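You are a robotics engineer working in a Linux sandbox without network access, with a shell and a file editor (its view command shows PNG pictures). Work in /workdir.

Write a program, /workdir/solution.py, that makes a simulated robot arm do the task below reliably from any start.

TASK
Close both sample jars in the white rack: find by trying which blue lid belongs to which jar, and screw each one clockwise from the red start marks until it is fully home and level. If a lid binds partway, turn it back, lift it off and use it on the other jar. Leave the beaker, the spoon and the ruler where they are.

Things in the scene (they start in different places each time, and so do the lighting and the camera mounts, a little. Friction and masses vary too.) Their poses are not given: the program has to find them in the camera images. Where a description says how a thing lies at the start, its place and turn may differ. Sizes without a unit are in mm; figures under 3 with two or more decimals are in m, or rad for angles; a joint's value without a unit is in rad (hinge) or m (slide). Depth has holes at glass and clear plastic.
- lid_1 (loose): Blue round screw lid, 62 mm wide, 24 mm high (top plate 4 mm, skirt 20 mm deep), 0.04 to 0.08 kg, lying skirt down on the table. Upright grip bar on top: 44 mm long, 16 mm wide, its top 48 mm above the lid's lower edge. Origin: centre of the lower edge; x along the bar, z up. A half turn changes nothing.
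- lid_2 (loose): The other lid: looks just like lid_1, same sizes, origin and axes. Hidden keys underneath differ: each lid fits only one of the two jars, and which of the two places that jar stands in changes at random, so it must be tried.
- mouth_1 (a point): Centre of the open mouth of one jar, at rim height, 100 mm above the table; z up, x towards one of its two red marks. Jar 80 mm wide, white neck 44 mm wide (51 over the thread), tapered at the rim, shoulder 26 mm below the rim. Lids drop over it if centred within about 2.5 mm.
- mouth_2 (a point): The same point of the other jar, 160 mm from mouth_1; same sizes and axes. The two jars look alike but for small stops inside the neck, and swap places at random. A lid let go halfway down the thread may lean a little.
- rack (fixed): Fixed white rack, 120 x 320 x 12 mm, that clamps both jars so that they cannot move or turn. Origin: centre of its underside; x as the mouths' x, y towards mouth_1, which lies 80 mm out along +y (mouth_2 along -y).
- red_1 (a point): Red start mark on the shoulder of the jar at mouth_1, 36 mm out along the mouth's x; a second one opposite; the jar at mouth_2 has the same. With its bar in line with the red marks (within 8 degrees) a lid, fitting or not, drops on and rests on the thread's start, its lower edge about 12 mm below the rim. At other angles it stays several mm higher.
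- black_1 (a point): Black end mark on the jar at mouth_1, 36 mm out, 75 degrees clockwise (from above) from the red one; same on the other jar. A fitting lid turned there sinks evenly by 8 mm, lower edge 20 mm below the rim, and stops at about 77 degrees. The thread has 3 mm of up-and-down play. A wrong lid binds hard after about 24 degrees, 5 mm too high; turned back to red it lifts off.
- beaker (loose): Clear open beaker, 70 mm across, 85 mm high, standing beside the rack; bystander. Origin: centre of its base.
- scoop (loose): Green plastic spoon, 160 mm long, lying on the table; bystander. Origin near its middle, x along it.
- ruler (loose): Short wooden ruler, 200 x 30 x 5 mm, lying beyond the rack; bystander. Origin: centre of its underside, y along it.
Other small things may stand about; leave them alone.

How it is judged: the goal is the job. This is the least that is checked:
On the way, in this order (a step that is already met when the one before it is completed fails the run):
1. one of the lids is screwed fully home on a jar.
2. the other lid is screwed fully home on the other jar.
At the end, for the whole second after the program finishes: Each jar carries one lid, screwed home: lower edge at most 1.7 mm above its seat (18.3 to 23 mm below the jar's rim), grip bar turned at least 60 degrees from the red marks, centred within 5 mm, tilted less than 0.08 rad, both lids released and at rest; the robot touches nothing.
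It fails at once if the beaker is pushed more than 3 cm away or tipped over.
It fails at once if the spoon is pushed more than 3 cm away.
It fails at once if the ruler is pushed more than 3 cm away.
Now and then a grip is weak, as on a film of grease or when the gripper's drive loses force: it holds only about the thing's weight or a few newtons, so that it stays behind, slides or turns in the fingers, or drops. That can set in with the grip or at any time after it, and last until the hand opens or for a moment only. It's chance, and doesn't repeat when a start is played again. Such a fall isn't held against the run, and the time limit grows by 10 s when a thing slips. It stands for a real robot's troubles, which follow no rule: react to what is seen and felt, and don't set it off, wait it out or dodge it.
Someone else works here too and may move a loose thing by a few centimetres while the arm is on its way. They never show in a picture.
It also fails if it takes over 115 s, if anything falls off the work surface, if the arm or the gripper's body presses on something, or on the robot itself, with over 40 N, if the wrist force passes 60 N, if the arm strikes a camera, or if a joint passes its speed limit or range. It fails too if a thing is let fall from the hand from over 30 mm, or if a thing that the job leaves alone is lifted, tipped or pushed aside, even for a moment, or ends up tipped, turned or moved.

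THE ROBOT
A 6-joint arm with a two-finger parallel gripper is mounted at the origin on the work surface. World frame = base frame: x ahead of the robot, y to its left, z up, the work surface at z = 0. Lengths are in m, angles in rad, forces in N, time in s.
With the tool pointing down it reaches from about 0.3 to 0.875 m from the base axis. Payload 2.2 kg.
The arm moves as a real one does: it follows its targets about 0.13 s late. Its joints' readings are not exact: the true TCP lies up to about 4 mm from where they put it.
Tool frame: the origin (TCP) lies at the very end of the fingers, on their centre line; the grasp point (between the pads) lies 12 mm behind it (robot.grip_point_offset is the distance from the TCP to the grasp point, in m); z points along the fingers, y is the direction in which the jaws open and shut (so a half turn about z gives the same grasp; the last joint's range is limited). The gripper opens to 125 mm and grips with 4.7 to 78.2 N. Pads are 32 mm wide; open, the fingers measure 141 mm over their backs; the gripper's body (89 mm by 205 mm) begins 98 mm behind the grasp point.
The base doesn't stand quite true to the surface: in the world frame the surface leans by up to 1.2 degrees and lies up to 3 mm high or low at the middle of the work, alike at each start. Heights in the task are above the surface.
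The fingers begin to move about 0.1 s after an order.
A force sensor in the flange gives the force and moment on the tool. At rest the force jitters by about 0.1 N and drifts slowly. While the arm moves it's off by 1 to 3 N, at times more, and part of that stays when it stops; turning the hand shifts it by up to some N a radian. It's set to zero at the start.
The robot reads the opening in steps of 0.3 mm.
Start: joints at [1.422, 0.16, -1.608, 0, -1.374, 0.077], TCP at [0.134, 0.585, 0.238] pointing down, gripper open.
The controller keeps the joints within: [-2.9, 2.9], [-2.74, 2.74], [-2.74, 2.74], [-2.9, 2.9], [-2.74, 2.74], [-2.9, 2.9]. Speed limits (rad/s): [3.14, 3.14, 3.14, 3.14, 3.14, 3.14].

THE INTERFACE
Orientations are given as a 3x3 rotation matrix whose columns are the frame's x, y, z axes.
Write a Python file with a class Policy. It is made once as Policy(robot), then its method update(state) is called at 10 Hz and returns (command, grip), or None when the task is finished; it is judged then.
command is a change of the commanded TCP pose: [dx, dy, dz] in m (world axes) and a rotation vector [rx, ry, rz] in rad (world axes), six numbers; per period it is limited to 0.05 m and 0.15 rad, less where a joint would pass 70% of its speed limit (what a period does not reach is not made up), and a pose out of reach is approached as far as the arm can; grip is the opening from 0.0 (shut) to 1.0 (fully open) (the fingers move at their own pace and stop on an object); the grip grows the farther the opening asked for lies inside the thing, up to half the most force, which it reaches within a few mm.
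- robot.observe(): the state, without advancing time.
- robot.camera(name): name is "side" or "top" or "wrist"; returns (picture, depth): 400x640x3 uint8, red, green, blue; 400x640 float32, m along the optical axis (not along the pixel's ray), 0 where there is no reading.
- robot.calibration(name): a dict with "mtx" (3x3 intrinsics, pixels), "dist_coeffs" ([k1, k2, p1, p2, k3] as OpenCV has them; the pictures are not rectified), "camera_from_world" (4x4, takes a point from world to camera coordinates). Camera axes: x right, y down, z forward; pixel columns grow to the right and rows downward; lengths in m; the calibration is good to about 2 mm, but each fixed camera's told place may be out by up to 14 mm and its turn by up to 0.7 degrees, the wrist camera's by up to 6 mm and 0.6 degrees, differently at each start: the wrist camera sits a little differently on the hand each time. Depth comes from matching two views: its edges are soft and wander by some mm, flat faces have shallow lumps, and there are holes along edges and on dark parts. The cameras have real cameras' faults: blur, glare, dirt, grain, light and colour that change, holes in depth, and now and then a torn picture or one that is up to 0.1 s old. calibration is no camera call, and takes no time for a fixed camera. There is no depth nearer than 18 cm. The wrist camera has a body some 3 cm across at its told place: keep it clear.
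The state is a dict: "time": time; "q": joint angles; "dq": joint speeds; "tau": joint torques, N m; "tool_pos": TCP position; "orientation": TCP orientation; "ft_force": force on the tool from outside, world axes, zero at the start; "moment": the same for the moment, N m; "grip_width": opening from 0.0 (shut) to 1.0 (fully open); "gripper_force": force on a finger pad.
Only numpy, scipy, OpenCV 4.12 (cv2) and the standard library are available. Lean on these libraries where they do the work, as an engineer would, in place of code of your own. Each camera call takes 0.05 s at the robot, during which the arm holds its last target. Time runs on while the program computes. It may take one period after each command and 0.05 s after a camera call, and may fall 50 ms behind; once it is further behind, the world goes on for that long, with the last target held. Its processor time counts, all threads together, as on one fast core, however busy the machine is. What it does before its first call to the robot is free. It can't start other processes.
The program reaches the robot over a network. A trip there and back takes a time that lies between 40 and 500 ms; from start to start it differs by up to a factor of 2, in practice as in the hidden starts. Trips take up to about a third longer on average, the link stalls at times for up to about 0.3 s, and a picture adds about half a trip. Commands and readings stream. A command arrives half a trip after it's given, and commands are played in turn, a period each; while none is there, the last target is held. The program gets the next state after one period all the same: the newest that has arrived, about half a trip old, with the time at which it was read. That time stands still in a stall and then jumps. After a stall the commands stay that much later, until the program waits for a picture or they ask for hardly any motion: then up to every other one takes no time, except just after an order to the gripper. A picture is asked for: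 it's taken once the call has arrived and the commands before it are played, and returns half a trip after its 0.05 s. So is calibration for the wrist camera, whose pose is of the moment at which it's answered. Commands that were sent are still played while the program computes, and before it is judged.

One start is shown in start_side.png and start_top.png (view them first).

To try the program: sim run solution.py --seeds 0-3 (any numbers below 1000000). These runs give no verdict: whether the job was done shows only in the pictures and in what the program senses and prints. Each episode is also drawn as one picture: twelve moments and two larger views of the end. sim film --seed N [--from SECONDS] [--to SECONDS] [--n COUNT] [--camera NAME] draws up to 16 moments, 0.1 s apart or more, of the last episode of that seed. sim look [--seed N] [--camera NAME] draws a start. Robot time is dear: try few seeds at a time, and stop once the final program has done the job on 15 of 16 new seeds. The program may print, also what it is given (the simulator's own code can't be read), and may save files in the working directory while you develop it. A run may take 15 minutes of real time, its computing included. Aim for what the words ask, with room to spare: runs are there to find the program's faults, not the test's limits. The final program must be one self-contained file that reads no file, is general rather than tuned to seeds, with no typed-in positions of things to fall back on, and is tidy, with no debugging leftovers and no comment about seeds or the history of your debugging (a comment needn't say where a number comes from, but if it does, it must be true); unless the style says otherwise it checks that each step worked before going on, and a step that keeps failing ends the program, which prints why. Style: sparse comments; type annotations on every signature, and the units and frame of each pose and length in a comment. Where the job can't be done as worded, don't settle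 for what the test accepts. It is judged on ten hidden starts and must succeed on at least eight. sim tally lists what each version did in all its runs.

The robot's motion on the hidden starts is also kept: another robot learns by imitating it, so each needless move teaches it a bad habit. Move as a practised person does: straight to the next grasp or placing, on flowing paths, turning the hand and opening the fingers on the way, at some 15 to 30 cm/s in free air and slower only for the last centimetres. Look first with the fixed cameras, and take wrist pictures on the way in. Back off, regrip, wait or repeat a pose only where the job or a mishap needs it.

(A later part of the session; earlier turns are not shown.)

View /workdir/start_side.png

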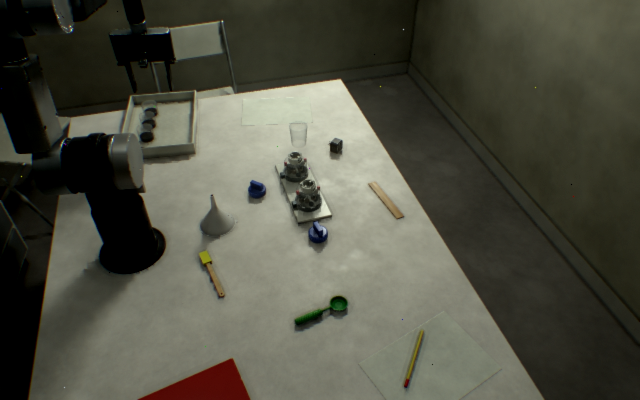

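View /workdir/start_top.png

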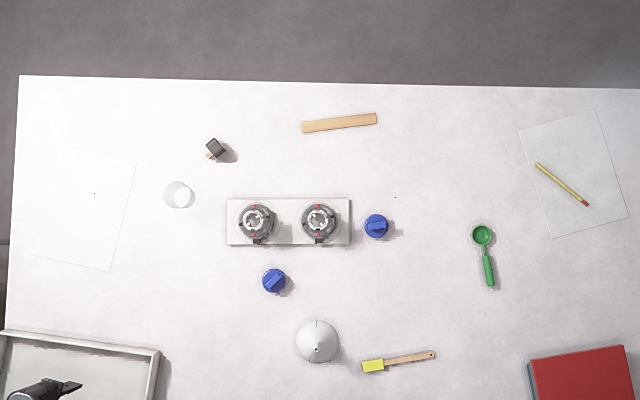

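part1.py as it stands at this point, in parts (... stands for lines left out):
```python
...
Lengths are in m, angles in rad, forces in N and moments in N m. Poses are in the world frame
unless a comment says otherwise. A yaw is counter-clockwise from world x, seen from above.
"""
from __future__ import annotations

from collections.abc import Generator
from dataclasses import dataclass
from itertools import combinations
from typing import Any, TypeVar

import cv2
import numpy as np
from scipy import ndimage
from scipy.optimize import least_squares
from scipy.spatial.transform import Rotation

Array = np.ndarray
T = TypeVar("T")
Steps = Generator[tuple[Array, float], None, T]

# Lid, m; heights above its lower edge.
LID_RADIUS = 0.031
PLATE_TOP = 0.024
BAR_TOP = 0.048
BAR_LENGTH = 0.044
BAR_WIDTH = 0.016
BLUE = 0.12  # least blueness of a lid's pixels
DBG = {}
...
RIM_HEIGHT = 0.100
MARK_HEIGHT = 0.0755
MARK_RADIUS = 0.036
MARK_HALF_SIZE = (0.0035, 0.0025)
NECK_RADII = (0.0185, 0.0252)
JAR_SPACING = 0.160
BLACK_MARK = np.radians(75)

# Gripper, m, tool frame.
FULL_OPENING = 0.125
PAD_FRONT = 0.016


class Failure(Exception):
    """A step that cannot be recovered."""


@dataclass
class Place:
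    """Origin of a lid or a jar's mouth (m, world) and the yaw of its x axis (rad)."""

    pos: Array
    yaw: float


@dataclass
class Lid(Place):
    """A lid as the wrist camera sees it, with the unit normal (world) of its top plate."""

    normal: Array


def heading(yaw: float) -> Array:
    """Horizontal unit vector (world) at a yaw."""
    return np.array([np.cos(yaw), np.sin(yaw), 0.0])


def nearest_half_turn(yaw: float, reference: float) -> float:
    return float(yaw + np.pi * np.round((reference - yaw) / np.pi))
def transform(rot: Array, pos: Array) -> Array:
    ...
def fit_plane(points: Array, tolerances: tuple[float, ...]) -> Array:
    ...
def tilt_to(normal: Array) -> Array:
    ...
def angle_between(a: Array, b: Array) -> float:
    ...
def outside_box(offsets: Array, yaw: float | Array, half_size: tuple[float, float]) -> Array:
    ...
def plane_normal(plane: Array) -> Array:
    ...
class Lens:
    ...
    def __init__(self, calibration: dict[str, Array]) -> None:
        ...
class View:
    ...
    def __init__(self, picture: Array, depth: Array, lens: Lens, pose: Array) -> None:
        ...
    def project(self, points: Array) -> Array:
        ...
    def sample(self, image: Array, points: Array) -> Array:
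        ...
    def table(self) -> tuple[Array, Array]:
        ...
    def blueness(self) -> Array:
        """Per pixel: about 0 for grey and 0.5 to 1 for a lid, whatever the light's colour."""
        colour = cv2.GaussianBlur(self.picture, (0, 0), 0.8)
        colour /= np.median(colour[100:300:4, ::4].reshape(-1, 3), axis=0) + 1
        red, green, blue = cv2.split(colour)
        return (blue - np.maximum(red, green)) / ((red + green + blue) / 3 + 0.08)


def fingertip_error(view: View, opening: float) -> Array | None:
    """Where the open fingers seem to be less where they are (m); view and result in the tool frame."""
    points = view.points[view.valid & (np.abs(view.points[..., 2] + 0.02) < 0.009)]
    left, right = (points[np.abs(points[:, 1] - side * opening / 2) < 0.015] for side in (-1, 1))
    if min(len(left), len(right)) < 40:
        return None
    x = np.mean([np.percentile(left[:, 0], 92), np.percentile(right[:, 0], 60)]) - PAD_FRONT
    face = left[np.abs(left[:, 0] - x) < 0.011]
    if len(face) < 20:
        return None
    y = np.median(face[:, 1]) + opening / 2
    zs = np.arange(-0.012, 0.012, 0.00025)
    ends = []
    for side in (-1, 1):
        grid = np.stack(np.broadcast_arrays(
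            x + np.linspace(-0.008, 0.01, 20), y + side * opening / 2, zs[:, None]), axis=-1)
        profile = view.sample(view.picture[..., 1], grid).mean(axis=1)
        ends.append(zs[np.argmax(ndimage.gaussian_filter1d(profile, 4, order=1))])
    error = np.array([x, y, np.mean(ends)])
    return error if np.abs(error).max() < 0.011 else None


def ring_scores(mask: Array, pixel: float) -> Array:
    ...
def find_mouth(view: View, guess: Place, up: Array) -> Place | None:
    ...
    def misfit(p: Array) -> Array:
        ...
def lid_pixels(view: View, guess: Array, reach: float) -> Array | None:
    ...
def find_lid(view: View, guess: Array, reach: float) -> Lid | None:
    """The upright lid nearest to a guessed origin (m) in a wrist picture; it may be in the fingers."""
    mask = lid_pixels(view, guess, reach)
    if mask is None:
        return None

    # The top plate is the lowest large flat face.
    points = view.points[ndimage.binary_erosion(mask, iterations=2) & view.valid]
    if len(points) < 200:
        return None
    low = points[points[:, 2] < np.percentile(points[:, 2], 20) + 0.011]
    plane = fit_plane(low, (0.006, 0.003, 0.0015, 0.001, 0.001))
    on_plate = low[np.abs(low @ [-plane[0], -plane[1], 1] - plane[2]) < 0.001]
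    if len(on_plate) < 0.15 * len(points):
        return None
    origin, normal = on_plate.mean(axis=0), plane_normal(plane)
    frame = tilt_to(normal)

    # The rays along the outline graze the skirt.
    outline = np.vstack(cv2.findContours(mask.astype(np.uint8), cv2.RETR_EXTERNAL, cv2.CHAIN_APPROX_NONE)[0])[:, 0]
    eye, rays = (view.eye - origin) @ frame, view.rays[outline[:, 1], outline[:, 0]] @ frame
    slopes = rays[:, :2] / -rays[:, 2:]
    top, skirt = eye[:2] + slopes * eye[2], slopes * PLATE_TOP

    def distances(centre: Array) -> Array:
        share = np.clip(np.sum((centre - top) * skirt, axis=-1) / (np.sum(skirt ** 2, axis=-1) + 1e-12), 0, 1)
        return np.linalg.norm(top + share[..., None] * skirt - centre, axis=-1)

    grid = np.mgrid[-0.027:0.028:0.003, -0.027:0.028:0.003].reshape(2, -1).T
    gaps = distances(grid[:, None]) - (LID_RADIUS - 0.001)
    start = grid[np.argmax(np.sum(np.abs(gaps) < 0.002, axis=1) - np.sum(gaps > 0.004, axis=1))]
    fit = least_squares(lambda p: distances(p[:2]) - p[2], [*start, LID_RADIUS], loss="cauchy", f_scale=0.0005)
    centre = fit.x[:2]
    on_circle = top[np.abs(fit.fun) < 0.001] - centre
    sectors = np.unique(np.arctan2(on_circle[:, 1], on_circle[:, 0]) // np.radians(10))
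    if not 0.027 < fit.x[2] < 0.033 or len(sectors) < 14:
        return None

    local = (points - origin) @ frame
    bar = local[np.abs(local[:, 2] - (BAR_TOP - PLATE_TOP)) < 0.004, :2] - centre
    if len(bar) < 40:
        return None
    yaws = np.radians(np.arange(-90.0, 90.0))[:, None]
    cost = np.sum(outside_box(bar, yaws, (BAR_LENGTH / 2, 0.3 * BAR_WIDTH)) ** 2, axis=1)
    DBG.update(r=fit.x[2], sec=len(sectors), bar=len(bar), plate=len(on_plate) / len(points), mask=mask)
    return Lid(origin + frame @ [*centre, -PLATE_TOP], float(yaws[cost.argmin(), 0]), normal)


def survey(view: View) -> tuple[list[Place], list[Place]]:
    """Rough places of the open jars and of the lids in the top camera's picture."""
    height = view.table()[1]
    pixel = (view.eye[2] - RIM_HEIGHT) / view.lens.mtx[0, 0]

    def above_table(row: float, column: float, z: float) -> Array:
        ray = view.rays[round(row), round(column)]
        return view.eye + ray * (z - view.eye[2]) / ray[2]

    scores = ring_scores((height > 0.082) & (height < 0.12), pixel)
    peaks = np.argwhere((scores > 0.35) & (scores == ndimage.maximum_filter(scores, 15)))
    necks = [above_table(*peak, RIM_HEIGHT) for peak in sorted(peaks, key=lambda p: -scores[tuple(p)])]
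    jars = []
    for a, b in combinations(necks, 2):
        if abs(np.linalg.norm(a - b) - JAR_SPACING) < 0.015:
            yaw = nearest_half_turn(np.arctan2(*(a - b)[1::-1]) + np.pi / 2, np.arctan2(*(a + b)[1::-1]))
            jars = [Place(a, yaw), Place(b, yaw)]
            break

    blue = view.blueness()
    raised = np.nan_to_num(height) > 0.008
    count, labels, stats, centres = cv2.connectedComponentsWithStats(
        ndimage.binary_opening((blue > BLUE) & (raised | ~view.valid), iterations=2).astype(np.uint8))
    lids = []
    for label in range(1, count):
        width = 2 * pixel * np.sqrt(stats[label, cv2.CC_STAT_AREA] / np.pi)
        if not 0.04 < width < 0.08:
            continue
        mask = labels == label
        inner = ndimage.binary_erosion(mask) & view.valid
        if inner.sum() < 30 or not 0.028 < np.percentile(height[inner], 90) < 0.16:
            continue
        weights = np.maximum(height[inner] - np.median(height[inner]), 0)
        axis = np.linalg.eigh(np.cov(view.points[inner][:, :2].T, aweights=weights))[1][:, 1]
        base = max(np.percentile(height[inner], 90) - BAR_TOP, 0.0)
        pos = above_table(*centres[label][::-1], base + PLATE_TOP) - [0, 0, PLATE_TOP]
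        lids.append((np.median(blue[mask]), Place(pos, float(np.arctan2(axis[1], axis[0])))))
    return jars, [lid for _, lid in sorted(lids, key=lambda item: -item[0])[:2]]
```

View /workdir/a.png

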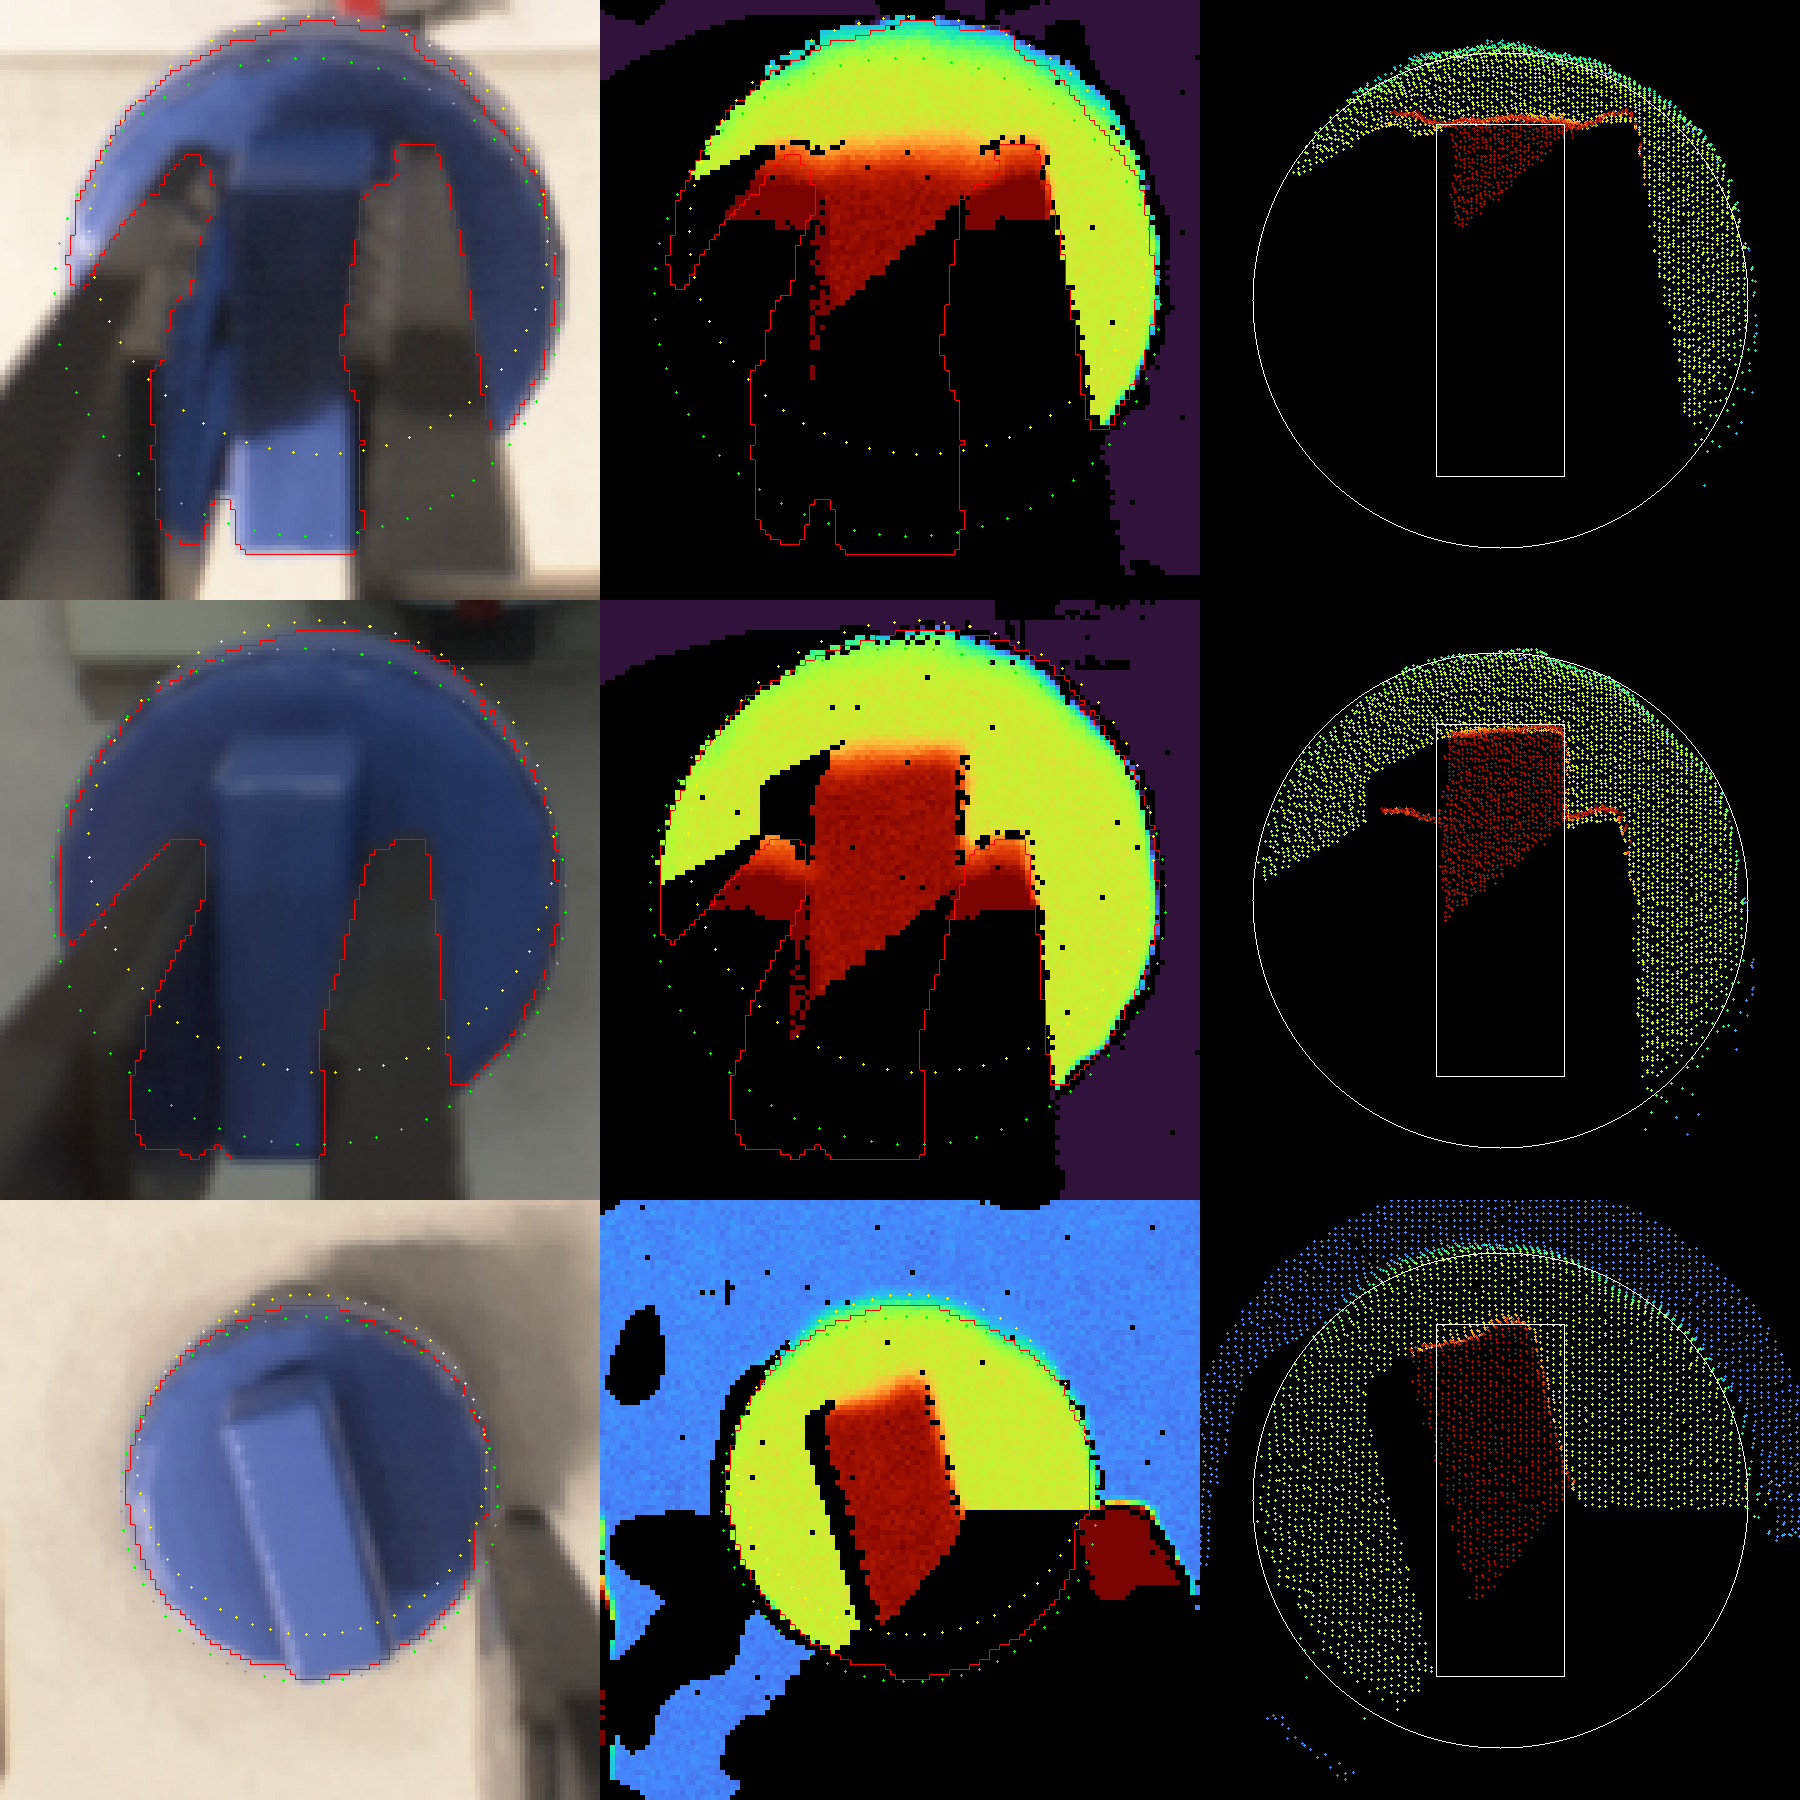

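```bash
cd /workdir; python3 - <<'E'
s=open('part1.py').read()
a=s.index("    local = (points - origin) @ frame");b=s.index("def survey")
s=s[:a]+'''    local = (view.points[ndimage.binary_dilation(mask, iterations=3) & view.valid] - origin) @ frame
    flat, level = local[:, :2] - centre, local[:, 2] + PLATE_TOP
    radius = np.linalg.norm(flat, axis=1)
    bar = flat[(np.abs(level - BAR_TOP) < 0.004) & (radius < 0.025) & mask_of_bar]
    if len(bar) < 40:
        return None
    yaws = np.radians(np.arange(-90.0, 90.0))
    yaw = yaws[np.argmin(np.sum(outside_box(bar, yaws[:, None], (BAR_LENGTH / 2, 0.3 * BAR_WIDTH)) ** 2, axis=1))]

    # The skirt looks pale where it faces the camera, so the depth of the walls corrects that direction.
    facing = (eye[:2] - centre) / np.linalg.norm(eye[:2] - centre)
    axis = heading(nearest_half_turn(yaw, np.arctan2(facing[1], facing[0])))[:2]
    skirt_wall = (np.abs(level - 0.014) < 0.006) & (flat @ facing > 0.8 * radius) & (np.abs(radius - LID_RADIUS) < 0.004)
    bar_end = (np.abs(level - 0.036) < 0.006) & (flat @ axis > 0.017) & (np.abs(flat @ [-axis[1], axis[0]]) < 0.005)
    walls = [radius[skirt_wall] - LID_RADIUS, flat[bar_end] @ axis - BAR_LENGTH / 2]
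    shifts = [np.median(wall) for wall in walls if len(wall) > 25]
    DBG.update(r=fit.x[2], sec=len(sectors), bar=len(bar), plate=len(on_plate) / len(points), mask=mask, shifts=np.array(shifts)*1000)
    if shifts and axis @ facing > 0.8 and np.linalg.norm(eye[:2] - centre) > 0.05:
        centre = centre + np.mean(shifts) * axis
    return Lid(origin + frame @ [*centre, -PLATE_TOP], float(yaw), normal)


'''+s[b:]
s=s.replace('''    local = (view.points[ndimage.binary_dilation(mask, iterations=3) & view.valid] - origin) @ frame
''','''    around = (cv2.dilate(mask.astype(np.uint8), np.ones((7, 7))) > 0) & view.valid
    local = (view.points[around] - origin) @ frame
''').replace("mask_of_bar","mask[around]").replace("ndimage.binary_erosion(mask, iterations=2) & view.valid","(cv2.erode(mask.astype(np.uint8), np.ones((3, 3))) > 0) & view.valid")
s=s.replace('''

def fingertip_error''','''

def fingertip_error''')
s=s.replace('''PAD_FRONT = 0.016
''','''PAD_FRONT = 0.016
GRASP_HEIGHT = 0.029  # of the TCP above a held lid's lower edge
OPEN, SHUT = 0.42, 0.06  # shares of the full opening
FIRM_GRIP = 22.0  # N on a pad

# Thread: heights (m) of the lid's lower edge above the rim, and turns (rad) clockwise from the red marks.
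THREAD_START = -0.012
THREAD_PITCH = 0.008 / BLACK_MARK
HOME_HEIGHT = -0.020
BIND_ZONE = np.radians([21, 35])
PAST_BIND = np.radians(31)
STOP_ZONE = np.radians([73, 81])
LEAST_TURN = np.radians(66)
BLOCKED_MOMENT = 0.45  # N m

# Motion: s, m/s, m/s^2, rad/s.
PERIOD = 0.1
SPEED = 0.28
NEAR_SPEED = 0.07
ENTRY_SPEED = 0.017
ACCELERATION = 0.7
TURN_RATE = 1.25
''')
s=s.replace('''@dataclass
class Place''','''class Dropped(Exception):
    """The lid is not between the fingers."""


@dataclass(eq=False)
class Place''').replace("@dataclass\nclass Lid","@dataclass(eq=False)\nclass Lid")
s=s.replace("from typing","from enum import Enum, auto\nfrom typing").replace("from itertools import combinations\nfrom enum import Enum, auto","from enum import Enum, auto\nfrom itertools import combinations")
s=s.replace('''@dataclass(eq=False)
class Place''','''class Outcome(Enum):
    HOME = auto()
    BOUND = auto()
    JAMMED = auto()


@dataclass(eq=False)
class Place''').replace("from scipy.optimize","from scipy.interpolate import BPoly\nfrom scipy.optimize").replace("from scipy.spatial.transform","from scipy.spatial.distance import cdist\nfrom scipy.spatial.transform")
s+='''

def blue_things(view: View) -> list[Array]:
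    """Rough origins (m) of all lids in a wrist picture, however they lie."""
    count, labels = cv2.connectedComponents(((view.blueness() > 2 * BLUE) & view.valid).astype(np.uint8))
    sizes = np.bincount(labels.ravel())
    return [np.median(view.points[labels == label], axis=0) - np.array([0, 0, PLATE_TOP])
            for label in range(1, count) if sizes[label] > 300]


def upright(up: Array, yaw: float) -> Array:
    """Rotation (world) with z along the unit vector up and x at the yaw."""
    return tilt_to(up) @ Rotation.from_euler("z", yaw).as_matrix()


def hand_down(up: Array, yaw: float) -> Array:
    """Tool rotation (world) with the fingers pointing against up and x at the yaw."""
    return upright(up, yaw) @ np.diag([1.0, -1.0, -1.0])


def yaw_of(rot: Array) -> float:
    return float(np.arctan2(rot[1, 0], rot[0, 0]))


def arc(start: Array, goal: Array, leave: Array, arrive: Array, obstacles: Array) -> Array:
    """Points (m) of the flattest curve that clears the obstacle points (m) and the unseen glassware.

    It starts straight along the vector leave and ends straight against the vector arrive (m); either may be zero.
    """
    first, last = start + leave, goal + arrive
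    span = np.linalg.norm(last - first)
    rise = np.array([0, 0, 1.0])
    for lift in np.arange(0, 0.2, 0.01):
        out = rise * (max(0.2 * span, 0.7 * (last - first)[2])) if leave.any() else (last - first) * [0.3, 0.3, 0]
        back = rise * (max(0.1 * span, 0.7 * (first - last)[2])) if arrive.any() else (first - last) * [0.3, 0.3, 0]
        controls = np.array([first, first + out + lift * rise, last + back + lift * rise, last])
        curve = BPoly(controls[:, None], [0, 1])(np.linspace(0, 1, 60))
        to_ends = cdist(curve[:, :2], [first[:2], last[:2]])
        glass = np.minimum(0.1, np.min([first[2], last[2]] + 1.2 * to_ends, axis=1))
        seen = np.max((cdist(curve[:, :2], obstacles[:, :2]) < 0.05) * (obstacles[:, 2] + 0.01), axis=1)
        if np.all((curve[:, 2] > np.maximum(glass, seen)) | (to_ends.min(axis=1) < 0.02)):
            break
    path = np.vstack([np.linspace(start, first, 12), curve, np.linspace(last, goal, 12)])
    return path[np.r_[True, np.linalg.norm(np.diff(path, axis=0), axis=1) > 1e-7]]


class Arm:
    """The commanded TCP pose (m, world), the newest readings, and smooth moves."""

    def __init__(self, state: dict[str, Any]) -> None:
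        self.state = state
        self.pos, self.rot = state["tool_pos"].copy(), state["orientation"].copy()
        self.grip = 1.0

    def sensed_pose(self) -> Array:
        return transform(self.state["orientation"], self.state["tool_pos"])

    def opening(self) -> float:
        """Gap between the pads (m)."""
        return self.state["grip_width"] * FULL_OPENING

    def lost_lid(self) -> bool:
        return self.grip == SHUT and self.opening() < BAR_WIDTH - 0.004

    def step(self, pos: Array, rot: Array) -> Steps[None]:
        command = np.r_[pos - self.pos, Rotation.from_matrix(rot @ self.rot.T).as_rotvec()]
        self.pos, self.rot = pos, rot
        yield command, self.grip

    def hold(self, periods: int) -> Steps[None]:
        for _ in range(periods):
            yield from self.step(self.pos, self.rot)

    def follow(self, path: Array, rot: Array, leave: float, arrive: float, end_speed: float) -> Steps[None]:
        """Runs along TCP points (m), turning to rot; the first leave and last arrive (m) are slow and unturned."""
        along = np.r_[0, np.cumsum(np.linalg.norm(np.diff(path, axis=0), axis=1))]
        start, turn = self.rot, Rotation.from_matrix(rot @ self.rot.T).as_rotvec()
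        share = np.clip((along - leave) / max(along[-1] - leave - arrive, 1e-6), 0, 1)
        share = share * share * (3 - 2 * share)
        bend = np.linalg.norm(np.gradient(np.gradient(path, along, axis=0), along, axis=0), axis=1)
        limit = np.minimum(np.sqrt(ACCELERATION / (bend + 1e-6)), SPEED)
        limit = np.minimum(limit, TURN_RATE / (np.abs(np.gradient(share, along)) * np.linalg.norm(turn) + 1e-6))
        near = (along < 0.6 * leave) | (along > along[-1] - 0.6 * arrive)
        limit[near] = np.minimum(limit[near], NEAR_SPEED)
        limit[0], limit[-1] = 0.0, end_speed
        speed = np.sqrt(np.min(limit ** 2 + 2 * ACCELERATION * np.abs(along - along[:, None]), axis=1))
        times = np.r_[0, np.cumsum(2 * np.diff(along) / (speed[1:] + speed[:-1]))]
        for t in np.linspace(0, times[-1], int(np.ceil(times[-1] / PERIOD)) + 1)[1:]:
            pos = np.array([np.interp(t, times, column) for column in path.T])
            yield from self.step(pos, Rotation.from_rotvec(turn * np.interp(t, times, share)).as_matrix() @ start)
            if self.lost_lid():
                raise Dropped

    def squeeze(self) -> Steps[None]:
        """Shuts the fingers on the bar, and once more if the grip feels weak."""
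        for retry in (False, True):
            if retry:
                yield from self.release()
            self.grip = SHUT
            steady = 0
            for _ in range(25):
                yield from self.hold(1)
                if self.lost_lid():
                    raise Dropped
                on_bar = self.opening() < BAR_WIDTH + 0.003
                if on_bar and self.state["gripper_force"] > FIRM_GRIP:
                    return
                steady += on_bar
                if steady > 5:
                    break
        if not on_bar:
            raise Dropped

    def release(self) -> Steps[None]:
        self.grip = OPEN
        for _ in range(20):
            yield from self.hold(1)
            if self.opening() > BAR_WIDTH + 0.01:
                return


class Policy:
    def __init__(self, robot: Any) -> None:
        self.robot = robot
        self.arm: Arm
        self.lens: Lens
        self.mount = np.eye(4)  # wrist camera in the tool frame, m
        self.lid_in_tool = np.eye(4)  # held lid in the tool frame, m
        self.up = np.array([0.0, 0.0, 1.0])  # the table's normal
        self.clutter = np.empty((0, 3))  # points on tall things, m
        self.jars: list[Place] = []
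        self.closed: list[Place] = []
        self.lids: list[Place] = []  # those not yet screwed on
        self.aligned = False  # whether a jar has been seen from the wrist
        self.steps: Steps[None] | None = None

    def update(self, state: dict[str, Any]) -> tuple[Array, float] | None:
        if self.steps is None:
            self.arm, self.steps = Arm(state), self.run()
        self.arm.state = state
        try:
            return next(self.steps, None)
        except Failure as reason:
            print(f"Stopped: {reason}")
            return None

    def run(self) -> Steps[None]:
        self.look_from_above()
        self.calibrate_wrist()
        while self.lids:
            lid = min(self.lids, key=lambda place: np.linalg.norm(place.pos - self.arm.pos))
            self.closed.append((yield from self.use_lid(lid)))
            self.lids.remove(lid)
        yield from self.travel(self.arm.pos + 0.07 * self.up, self.arm.rot, leave=0.025)
        yield from self.arm.hold(2)
        print("Both jars are closed.")

    def use_lid(self, lid: Place) -> Steps[Place]:
        """Takes the lid to the open jars in turn, and returns the one that it closes."""
        untried: list[Place] = []
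        for _ in range(6):
            try:
                if self.arm.grip != SHUT:
                    yield from self.pick(lid)
                untried = untried or [jar for jar in self.jars if jar not in self.closed]
                jar = min(untried, key=lambda place: np.linalg.norm(place.pos - self.arm.pos))
                yield from self.line_up(jar)
                outcome = yield from self.screw_on(jar, may_bind=len(untried) > 1)
                if outcome is Outcome.HOME:
                    return jar
                if outcome is Outcome.BOUND:
                    untried.remove(jar)
                print(f"The lid {outcome.name.lower()}; taking it off.")
            except Dropped:
                print("The lid is not in the fingers; looking for it.")
                yield from self.search(lid)
        raise Failure("the lid would not go home on a jar")

    def top_view(self) -> View:
        calibration = self.robot.calibration("top")
        return View(*self.robot.camera("top"), Lens(calibration), np.linalg.inv(calibration["camera_from_world"]))

    def wrist_view(self, settle: int = 2) -> Steps[View]:
        yield from self.arm.hold(settle)
        picture, depth = self.robot.camera("wrist")
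        self.arm.state = self.robot.observe()
        if self.arm.lost_lid():
            raise Dropped
        return View(picture, depth, self.lens, self.arm.sensed_pose() @ self.mount)

    def look_from_above(self) -> None:
        for _ in range(6):
            view = self.top_view()
            self.jars, self.lids = survey(view)
            if len(self.jars) == len(self.lids) == 2:
                plane, height = view.table()
                self.up = plane_normal(plane)
                tall = ndimage.binary_opening((height > 0.06) & (height < 0.18))[::2, ::2]
                self.clutter = np.c_[view.points[::2, ::2][tall][:, :2], height[::2, ::2][tall]]
                return
        raise Failure(f"the top camera shows {len(self.jars)} jars and {len(self.lids)} lids")

    def calibrate_wrist(self) -> None:
        """Corrects the wrist camera's told place by where it sees the fingertips."""
        calibration = self.robot.calibration("wrist")
        self.lens = Lens(calibration)
        self.mount = np.linalg.inv(calibration["camera_from_world"] @ self.arm.sensed_pose())
        for _ in range(6):
            error = fingertip_error(View(*self.robot.camera("wrist"), self.lens, self.mount), self.arm.opening())
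            if error is not None:
                self.mount[:3, 3] -= error
                return
        raise Failure("the wrist camera does not show the fingertips")

    def shift_survey(self, seen: Place, truth: Array) -> None:
        """Moves all that the top camera found by its error (m) at one place."""
        shift = (truth - seen.pos) * [1, 1, 0]
        self.clutter += shift
        for place in self.jars + self.lids:
            if not isinstance(place, Lid):
                place.pos = place.pos + shift

    def obstacles(self) -> Array:
        """Points (m) on top of everything tall."""
        circle = np.array([heading(yaw) for yaw in np.linspace(0, 2 * np.pi, 24)])
        points = [self.clutter]
        for jar in self.jars:
            top = HOME_HEIGHT + BAR_TOP if jar in self.closed else 0.0
            points.append(jar.pos + 0.03 * circle + [0, 0, top])
            points.append(jar.pos + 0.04 * circle + [0, 0, MARK_HEIGHT - RIM_HEIGHT])
        return np.vstack(points)

    def travel(self, pos: Array, rot: Array, leave: float = 0.0, arrive: float = 0.0,
               end_speed: float = 0.0) -> Steps[None]:
        """Arcs to a TCP pose (m), going straight along the fingers for leave and arrive (m) at the ends."""
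        if not 0.28 < np.linalg.norm(pos[:2]) < 0.875:
            raise Failure("the next place is out of reach")
        hang = np.array([0, 0, GRASP_HEIGHT if self.arm.grip == SHUT else 0.0])
        path = arc(self.arm.pos - hang, pos - hang, -leave * self.arm.rot[:, 2], -arrive * rot[:, 2], self.obstacles())
        yield from self.arm.follow(path + hang, rot, leave, arrive, end_speed)

    def clear_height(self, pos: Array) -> float:
        """Height (m) at which the fingertips clear everything around a place (m)."""
        points = self.obstacles()
        return float(np.max(points[:, 2] * (np.linalg.norm(points[:, :2] - pos[:2], axis=1) < 0.06)) + 0.015)

    def grasp_yaw(self, lid: Place) -> float:
        """Of the two grasps on the bar, the one with least turning from here to the jars."""
        bearing = np.arctan2(lid.pos[1], lid.pos[0])
        yaws = nearest_half_turn(lid.yaw, bearing) + np.array([-np.pi, 0, np.pi])
        yaws = yaws[np.abs(yaws - bearing) < 2.0]
        return float(yaws[np.argmin(np.abs(yaws - yaw_of(self.arm.rot)) + 1.2 * np.abs(yaws - self.jars[0].yaw))])

    def pick(self, lid: Place) -> Steps[None]:
        """Looks at the lid on the way in, and grasps its bar."""
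        self.arm.grip = OPEN
        yaw = self.grasp_yaw(lid)
        leave = 0.025 if self.closed and np.linalg.norm(self.arm.pos - self.closed[-1].pos) < 0.03 else 0.0
        for attempt in range(4):
            pos = lid.pos - (0.035 + 0.01 * attempt) * heading(yaw) + [0, 0, 0.105 + 0.015 * attempt]
            pos[2] = max(pos[2], self.clear_height(pos))
            yield from self.travel(pos, hand_down(self.up, yaw), leave=leave)
            leave = 0.0
            view = yield from self.wrist_view()
            seen = find_lid(view, lid.pos, 0.055)
            if seen is not None:
                break
            lid.pos = min(self.strays(view, lid), key=lambda p: np.linalg.norm(p - lid.pos), default=lid.pos)
        else:
            raise Failure("no upright lid can be seen where one should be")
        if not self.aligned and np.linalg.norm(seen.pos - lid.pos) < 0.032:
            self.shift_survey(lid, seen.pos)
            self.up = self.up + plane_normal(view.table()[0])
            self.up /= np.linalg.norm(self.up)
        lid.pos, lid.yaw = seen.pos, nearest_half_turn(seen.yaw, yaw)
        normal = seen.normal if angle_between(seen.normal, self.up) > 0.06 else self.up
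        yield from self.travel(lid.pos + GRASP_HEIGHT * normal, hand_down(normal, lid.yaw), arrive=0.022)
        yield from self.arm.squeeze()

    def strays(self, view: View, lid: Place) -> list[Array]:
        """Origins (m) of the blue things in view that are not known to be the other lid."""
        others = self.closed + [other for other in self.lids if other is not lid]
        return [pos for pos in blue_things(view)
                if all(np.linalg.norm((pos - other.pos)[:2]) > 0.045 for other in others)]

    def search(self, lid: Place) -> Steps[None]:
        """Finds a lid that has left the fingers, rising for a wider view if need be."""
        self.arm.grip = OPEN
        below = self.arm.state["tool_pos"] * [1, 1, 0]
        yaw = yaw_of(self.arm.rot)
        for height, back in ((max(self.arm.pos[2], 0.12), 0.03), (0.26, 0.06), (0.38, 0.12)):
            pos = below - back * heading(yaw) + [0, 0, height]
            pos[2] = max(pos[2], self.clear_height(pos) + BAR_TOP * (self.clear_height(pos) > 0.1))
            yield from self.travel(pos, hand_down(self.up, yaw))
            found = self.strays((yield from self.wrist_view()), lid)
            if found:
                lid.pos = min(found, key=lambda p: np.linalg.norm((p - below)[:2]))
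                return
        raise Failure("a lid was lost and is not in view")

    def line_up(self, jar: Place) -> Steps[None]:
        """Carries the lid to just short of the jar, and measures both in one picture."""
        away = self.arm.pos - jar.pos
        side = np.arctan2(away @ heading(jar.yaw - np.pi / 2), -away @ heading(jar.yaw))
        side = np.clip(side, -1.0, 1.0) if np.linalg.norm(away[:2]) > 0.03 else 0.0
        leave = 0.016
        for attempt in range(4):
            pos = jar.pos - (0.08 + 0.008 * attempt) * heading(jar.yaw + side / (1 + attempt)) + [0, 0, 0.022]
            pos[2] = max(pos[2], self.clear_height(pos)) + GRASP_HEIGHT
            yield from self.travel(pos, hand_down(self.up, jar.yaw), leave=leave)
            leave = 0.0
            view = yield from self.wrist_view()
            tool = self.arm.sensed_pose()
            mouth = find_mouth(view, jar, self.up)
            held = find_lid(view, tool[:3, 3] - GRASP_HEIGHT * self.up, 0.02)
            if mouth is not None and held is not None and abs((held.pos - tool[:3, 3]) @ tool[:3, 1]) < 0.003:
                break
        else:
            raise Failure("the jar and the held lid cannot both be made out")
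        if not self.aligned:
            self.shift_survey(jar, mouth.pos)
            self.aligned = True
        jar.pos, jar.yaw = mouth.pos, mouth.yaw
        # The pads square the bar up, so the lid can only have pitched between them.
        pitch = np.arcsin((held.normal - plane_normal(view.table()[0]) + self.up) @ tool[:3, 0])
        self.lid_in_tool = transform(Rotation.from_euler("yx", [pitch, np.pi]).as_matrix(),
                                     (held.pos - tool[:3, 3]) @ tool[:3, :3])

    def tool_for(self, jar: Place, height: float, turn: float, give: Array) -> tuple[Array, Array]:
        """TCP position (m) and rotation with the lid at a height (m) over the rim and a turn, shifted by give (m)."""
        lid = transform(upright(self.up, jar.yaw - turn), jar.pos + height * self.up + give)
        tool = lid @ np.linalg.inv(self.lid_in_tool)
        return tool[:3, 3], tool[:3, :3]

    def screw_on(self, jar: Place, may_bind: bool) -> Steps[Outcome]:
        """Lowers the lid onto the jar and turns it. Unless it goes home, it ends up held at the red marks."""
        arm = self.arm
        force_zero, moment_zero = arm.state["ft_force"], arm.state["moment"]
        give = np.zeros(3)

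        def feel() -> tuple[float, float, float]:
            """Yields to the jar's push; returns the lid's height (m) and turn (rad) and the upward force (N)."""
            force = arm.state["ft_force"] - force_zero
            give[:] = np.clip(give + 2e-5 * (force - np.clip(force, -7, 7)), -0.004, 0.004)
            lid = arm.sensed_pose() @ self.lid_in_tool
            return (lid[:3, 3] - jar.pos) @ self.up, jar.yaw - yaw_of(lid), force @ self.up

        def thread(turn: float) -> tuple[Array, Array]:
            seating = 0.001 * np.clip(turn / BLACK_MARK, 0, 1) ** 4
            return self.tool_for(jar, THREAD_START - THREAD_PITCH * min(turn, BLACK_MARK) - seating, turn, give)

        height = 0.003
        yield from self.travel(*self.tool_for(jar, height, 0.0, give), arrive=0.004, end_speed=2 * ENTRY_SPEED)
        # Readings come late, so a target never runs far past a place where the lid may be stopped.
        for _ in range(40):
            felt_height, _, push = feel()
            if push > 15 and felt_height > THREAD_START + 0.003:
                return Outcome.JAMMED
            if height <= THREAD_START:
                break
            height = max(height - ENTRY_SPEED * PERIOD, min(felt_height, 0.0) - 0.007, THREAD_START)
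            yield from arm.step(*self.tool_for(jar, height, 0.0, give))
        else:
            return Outcome.JAMMED

        turn, rate, gap = 0.0, 0.0, arm.opening()
        outcome = Outcome.JAMMED
        for _ in range(90):
            _, felt_turn, push = feel()
            moment = (arm.state["moment"] - moment_zero) @ self.up
            blocked = moment > BLOCKED_MOMENT or arm.opening() > gap + 0.001
            if felt_turn > LEAST_TURN and (blocked or felt_turn > STOP_ZONE[1] - 0.015):
                outcome = Outcome.HOME
                break
            if blocked and BIND_ZONE[0] - 0.08 < felt_turn < BIND_ZONE[1] + 0.1:
                outcome = Outcome.BOUND
                break
            if blocked or abs(push) > 22:
                break
            slow, end = BIND_ZONE if may_bind and felt_turn < PAST_BIND else STOP_ZONE
            rate = min(rate + 0.3, 0.9, np.sqrt(0.3 ** 2 + 3 * max(slow - turn - rate * PERIOD, 0)))
            turn = max(turn, min(turn + rate * PERIOD, end))
            yield from arm.step(*thread(turn))

        if outcome is Outcome.HOME:
            if (yield from self.let_go_and_check(jar)):
                return outcome
            outcome = Outcome.JAMMED
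            yield from arm.squeeze()
        for share in np.linspace(0, np.pi, int(4 + turn / 0.12))[1:]:
            yield from arm.step(*thread(turn * (1 + np.cos(share)) / 2))
        if arm.state["gripper_force"] < FIRM_GRIP:
            yield from arm.release()
            yield from arm.squeeze()
        return outcome

    def let_go_and_check(self, jar: Place) -> Steps[bool]:
        """Opens the fingers and looks whether the lid sits home and level."""
        self.arm.grip = OPEN
        for settle in (3, 0, 0):
            view = yield from self.wrist_view(settle)
            lid = find_lid(view, jar.pos + HOME_HEIGHT * self.up, 0.02)
            if lid is None:
                continue
            turn = nearest_half_turn(jar.yaw - lid.yaw, BLACK_MARK)
            height = (lid.pos - jar.pos) @ self.up
            if height < HOME_HEIGHT + 0.0017 and turn > LEAST_TURN and angle_between(lid.normal, self.up) < 0.06:
                return True
        return False
'''
open('solution.py','w').write(s)
E
cat > dbg.py <<'E'

import pickle, os
np.set_printoptions(suppress=True,precision=1)
_P=Policy
_fl,_fm=find_lid,find_mouth
CUR={}
def _dump(v,tag):
    os.makedirs('/workdir/fail',exist_ok=True)
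    dp=((v.points-v.eye)@v.pose[:3,2])*v.valid
    pickle.dump((v.picture.astype(np.uint8),dp,v.lens.mtx,v.lens.dist,v.pose,tag),open(f"/workdir/fail/{CUR['id']}_{CUR['p'].arm.state['time']:.1f}_{tag[0]}.pkl",'wb'))
def find_lid(v,g,r):
    l=_fl(v,g,r);p=CUR['p']
    if l is None: print(f"{p.arm.state['time']:.1f} lid NONE",CUR['id']);_dump(v,('lid',g,r))
    else: print(f"{p.arm.state['time']:.1f} lid",l.pos*1000,'d',(l.pos-g)*1000,round(np.degrees(l.yaw)),'hand',round(np.degrees(yaw_of(p.arm.rot))),'tilt',round(np.degrees(angle_between(l.normal,p.up)),1),globals().get('DBG',{}).get('shifts',''))
    return l
def find_mouth(v,g,up):
    l=_fm(v,g,up);p=CUR['p']
    if l is None: print(f"{p.arm.state['time']:.1f} mouth NONE",CUR['id']);_dump(v,('mouth',g.pos,g.yaw,up))
    else: print(f"{p.arm.state['time']:.1f} mouth",l.pos*1000,'d',(l.pos-g.pos)*1000,round(np.degrees(l.yaw-g.yaw),1))
    return l
class Policy(_P):
    jar=None
    def update(s,st):
        if 'p' not in CUR: CUR['p']=s;CUR['id']=int(s.robot.calibration('top')['camera_from_world'][2,3]*1e6);s.rec=[];s.L=[]
        r=_P.update(s,st);a=s.arm
        s.rec.append([st['time'],*a.pos,yaw_of(a.rot),*st['tool_pos'],*st['ft_force'],st['moment'][2],st['grip_width']*125,st['gripper_force']])
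        if s.jar is not None:
            c=transform(a.rot,a.pos)@s.lid_in_tool;m=a.sensed_pose()@s.lid_in_tool;F=upright(s.up,s.jar.yaw)
            s.L.append([st['time'],*((c[:3,3]-s.jar.pos)@F*1000),np.degrees(s.jar.yaw-yaw_of(c)),*((m[:3,3]-s.jar.pos)@F*1000),np.degrees(s.jar.yaw-yaw_of(m)),*((st['ft_force']-s.f0)@F),st['moment'][2]-s.m0,st['grip_width']*125,st['gripper_force']])
        if r is None: pickle.dump((s.rec,getattr(s,'logs',[])),open(f"/workdir/logs/{CUR['id']}.pkl",'wb'));print('id',CUR['id'])
        return r
    def screw_on(s,jar,may_bind):
        s.jar=jar;s.L=[];s.f0=s.arm.state['ft_force'];s.m0=s.arm.state['moment'][2];s.logs=getattr(s,'logs',[])+[s.L]
        try: o=yield from _P.screw_on(s,jar,may_bind)
        finally: s.jar=None
        L=np.array(s.L);k=np.argmax(L[:,7]<0);b=L[:,12]>.2;e=np.argmax(L[:,7]<-10)
        print(f"{L[-1,0]:.1f} {o.name} hold",s.lid_in_tool[:3,3]*1000,'pitch',round(np.degrees(s.lid_in_tool[0,2]),1),'xy@rim',L[k,5:7],'F@10',L[e,9:12],'Fmax',np.abs(L[k:,9:12]).max(0),'block',round(L[b.argmax(),8],1) if b.any() else None,'Mmax',round(L[:,12].max(),2),'grip',round(np.median(L[:,14])))
        return o
E
mkdir -p logs; cat solution.py dbg.py > dev.py; sim run dev.py --seeds 0-3
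```

```text
seed 0: ran (31.67 s, 0.17 s of it while the program computed)
  peaks (forces smoothed over 0.04 s; joint_speed as a share of its limit): {'wrist_N': 10.19, 'joint_speed': 0.41}
  printed:
    3.7 lid [405.  198.9  -0.8] d [-8.  -1.4 -0.8] -10 hand -25 tilt 0.5 [-0.8]
    6.9 mouth [541.4 113.6 102. ] d [3.2 0.7 2. ] 0.2
    6.9 lid [469.7 158.4 121.1] d [-1.6  1.6 -0.7] -14 hand -14 tilt 0.2 [0.7 1.2]
    11.0 BOUND hold [-1.9 -1.2 29.7] pitch 0.0 xy@rim [1.3 0.7] F@10 [ 0.3 -1.1  0.1] Fmax [4.4 7.4 7.1] block 28.1 Mmax 1.49 grip 39
    The lid bound; taking it off.
    12.7 mouth [503.  -42.5 100. ] d [ 0.2 -0.4  0. ] 0.3
    12.7 lid [477.   35.7 122. ] d [-1.9  1.5 -0.6] -12 hand -14 tilt 0.3 [0.5 0.7]
    17.8 lid [504.5 -43.9  81. ] d [ 1.3 -1.5  0.9] 87 hand -95 tilt 0.7 [2.2 2.2]
    17.2 HOME hold [-2.3 -1.1 29.6] pitch 0.3 xy@rim [1.3 0.3] F@10 [ 0.  -1.  -0.1] Fmax [ 9.6  9.9 10.9] block 76.6 Mmax 0.93 grip 39
    19.7 lid [ 477.6 -215.3   -0.3] d [ 3.6 -5.7 -0.3] 73 hand -108 tilt 0.9 [-0.1]
    23.8 mouth [541.2 112.5 101.2] d [-0.2 -1.  -0.7] 0.1
    23.8 lid [485.5  59.6 123.9] d [ 0.5  1.6 -0.9] -16 hand -14 tilt 0.4 [1.1 1.2]
    29.1 lid [542.7 112.1  81.8] d [ 1.2 -0.6  0.5] 89 hand -95 tilt 0.7 [2.1 1.4]
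    28.4 HOME hold [ 0.1 -1.7 30. ] pitch 0.3 xy@rim [1.3 0.3] F@10 [0.2 0.6 0.3] Fmax [6.6 7.  9.1] block 78.2 Mmax 1.09 grip 39
    Both jars are closed.
    id 1522347
seed 1: ran (27.47 s, 0.12 s of it while the program computed)
  peaks (forces smoothed over 0.04 s; joint_speed as a share of its limit): {'wrist_N': 7.16, 'joint_speed': 0.49}
  printed:
    4.0 lid [504.8 184.8   2.4] d [ 13.8 -19.8   2.4] -70 hand 126 tilt 1.0 [-0.8  0.2]
    7.8 mouth [659.6  84.9 105.1] d [2.2 3.3 5.1] 1.2
    7.8 lid [592.6 127.6 121.1] d [ 0.9  0.5 -1.2] 14 hand 12 tilt 0.7 [-0.6 -0.4]
    13.6 lid [661.   84.1  85.1] d [ 1.1 -0.9 -0.1] -67 hand -68 tilt 0.5 [-0.5 -0.5]
    13.2 HOME hold [ 0.9 -0.4 30.2] pitch 0.8 xy@rim [ 1.3 -0.1] F@10 [-1.7  0.2  0.6] Fmax [4.9 6.  6.7] block 78.8 Mmax 0.94 grip 39
    16.8 lid [ 533.9 -167.1    1.9] d [ 0.4 -5.   1.9] 49 hand 50 tilt 0.3 [-1.2]
    20.1 mouth [694.6 -72.5 105.3] d [ 3.2 -5.   5.3] 1.2
    20.1 lid [ 623.7 -109.4  121.7] d [-0.8  0.7 -0.6] 13 hand 12 tilt 0.9 [-0.7 -0.8]
    25.0 lid [695.9 -72.4  85.2] d [ 1.   0.1 -0. ] -69 hand -68 tilt 0.4 [-0.3 -0.7]
    24.5 HOME hold [-0.7 -0.9 29.6] pitch 0.9 xy@rim [ 1.1 -0.3] F@10 [1.  0.  0.8] Fmax [2.6 6.6 8.6] block 78.3 Mmax 1.05 grip 39
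    Both jars are closed.
    id 1535329
seed 2: ran (33.96 s, 0.16 s of it while the program computed)
  peaks (forces smoothed over 0.04 s; joint_speed as a share of its limit): {'wrist_N': 13.91, 'joint_speed': 0.5}; upsets: ['lid_1 was moved 19 mm at 2.7 s']
  printed:
    3.8 lid [459.6 220.1   0.7] d [  6.9 -12.3   0.7] -65 hand 113 tilt 0.5 [-0.6]
    8.2 mouth [584.3  44.  102.9] d [-17.3  10.2   2.9] 1.1
    8.2 lid [554.2  98.7 121.2] d [ 0.1  1.1 -1. ] -9 hand -13 tilt 0.5 [2.  1.6]
    12.3 BOUND hold [-0.2 -1.1 30. ] pitch 0.4 xy@rim [1.3 0.4] F@10 [ 0.5 -0.5  0.4] Fmax [2.2 2.  6.5] block 26.5 Mmax 1.54 grip 39
    The lid bound; taking it off.
    14.0 mouth [ 551.7 -113.3  101.9] d [ 3.1 -1.9  1.9] 0.9
    14.0 lid [523.  -34.5 121.4] d [-0.1  1.2 -1. ] -10 hand -13 tilt 0.5 [2.  1.5]
    19.0 lid [ 551.9 -114.1   81.4] d [-0.2 -0.8 -0.6] -88 hand -93 tilt 0.6 [ 0.3 -0.3]
    18.5 HOME hold [-0.4 -1.2 30. ] pitch 0.4 xy@rim [1.5 0.6] F@10 [-1.  -0.1  0.8] Fmax [3.9 1.2 7.9] block 77.4 Mmax 1.25 grip 39
    22.3 lid [ 362.3 -273.1   -2.1] d [ 2.5 -3.7 -2.1] 34 hand 39 tilt 0.5 [-1.2]
    26.4 mouth [585.2  42.3 102.6] d [ 0.9 -1.6 -0.3] -0.2
    26.4 lid [528.3 -12.4 125.1] d [-1.1  1.  -0.5] -11 hand -12 tilt 0.8 [ 0.4 -0.2]
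    31.4 lid [584.6  42.9  82.8] d [-1.   0.5  0.2] -90 hand -93 tilt 0.8 [1.6 1. ]
    30.9 HOME hold [-1.4 -0.8 29.4] pitch 0.8 xy@rim [1.2 0.2] F@10 [-2.4  1.   1. ] Fmax [ 8.6  4.3 12.8] block 76.3 Mmax 1.3 grip 39
    Both jars are closed.
    id 1549287
seed 3: ran (25.49 s, 0.07 s of it while the program computed)
  peaks (forces smoothed over 0.04 s; joint_speed as a share of its limit): {'wrist_N': 11.15, 'joint_speed': 0.42}; upsets: ['lid_1 was moved 25 mm at 3.1 s']
  printed:
    3.4 lid [369.8 229.8  -4.4] d [ 2.9 11.3 -4.4] 46 hand 51 tilt 0.2 [-0.3]
    7.0 mouth [659.1 118.5 101.3] d [ 0.4 -0.   1.3] 0.2
    7.0 lid [583.2 149.  122.7] d [-1.2  1.   0.3] 2 hand 2 tilt 0.3 [2.3 2. ]
    12.8 lid [660.4 118.1  81.4] d [ 1.1 -0.4  0.2] -80 hand -79 tilt 0.9 [2.6 1.7]
    12.4 HOME hold [-1.2 -1.1 28.6] pitch 0.4 xy@rim [1.1 0.1] F@10 [-0.9  0.2  0.2] Fmax [ 7.4  1.5 10.2] block 77.6 Mmax 1.3 grip 39
    14.9 lid [488.9 -17.4  -2.2] d [-12.   22.8  -2.2] -45 hand -50 tilt 0.9 [0.2 0.6]
    18.2 mouth [665.8 -42.1 100.9] d [ 0.4 -0.5  0.9] 0.2
    18.2 lid [584.9 -29.1 121.3] d [-1.3  1.3 -0.6] 1 hand 2 tilt 0.3 [2.7 2.3]
    23.0 lid [666.8 -42.   81.4] d [0.7 0.1 0.5] -86 hand -79 tilt 1.1 [2.8 1.6]
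    22.6 HOME hold [-1.2 -1.4 29.6] pitch 0.3 xy@rim [ 1.2 -0.1] F@10 [-1.2  0.5  0.6] Fmax [7.  1.6 7.5] block 78.6 Mmax 1.11 grip 39
    Both jars are closed.
    id 1561492
seed 0 drawn, picture: /workdir/pics/film_20_0.png
seed 1 drawn, picture: /workdir/pics/film_20_1.png
seed 2 drawn, picture: /workdir/pics/film_20_2.png
seed 3 drawn, picture: /workdir/pics/film_20_3.png
4 run
```

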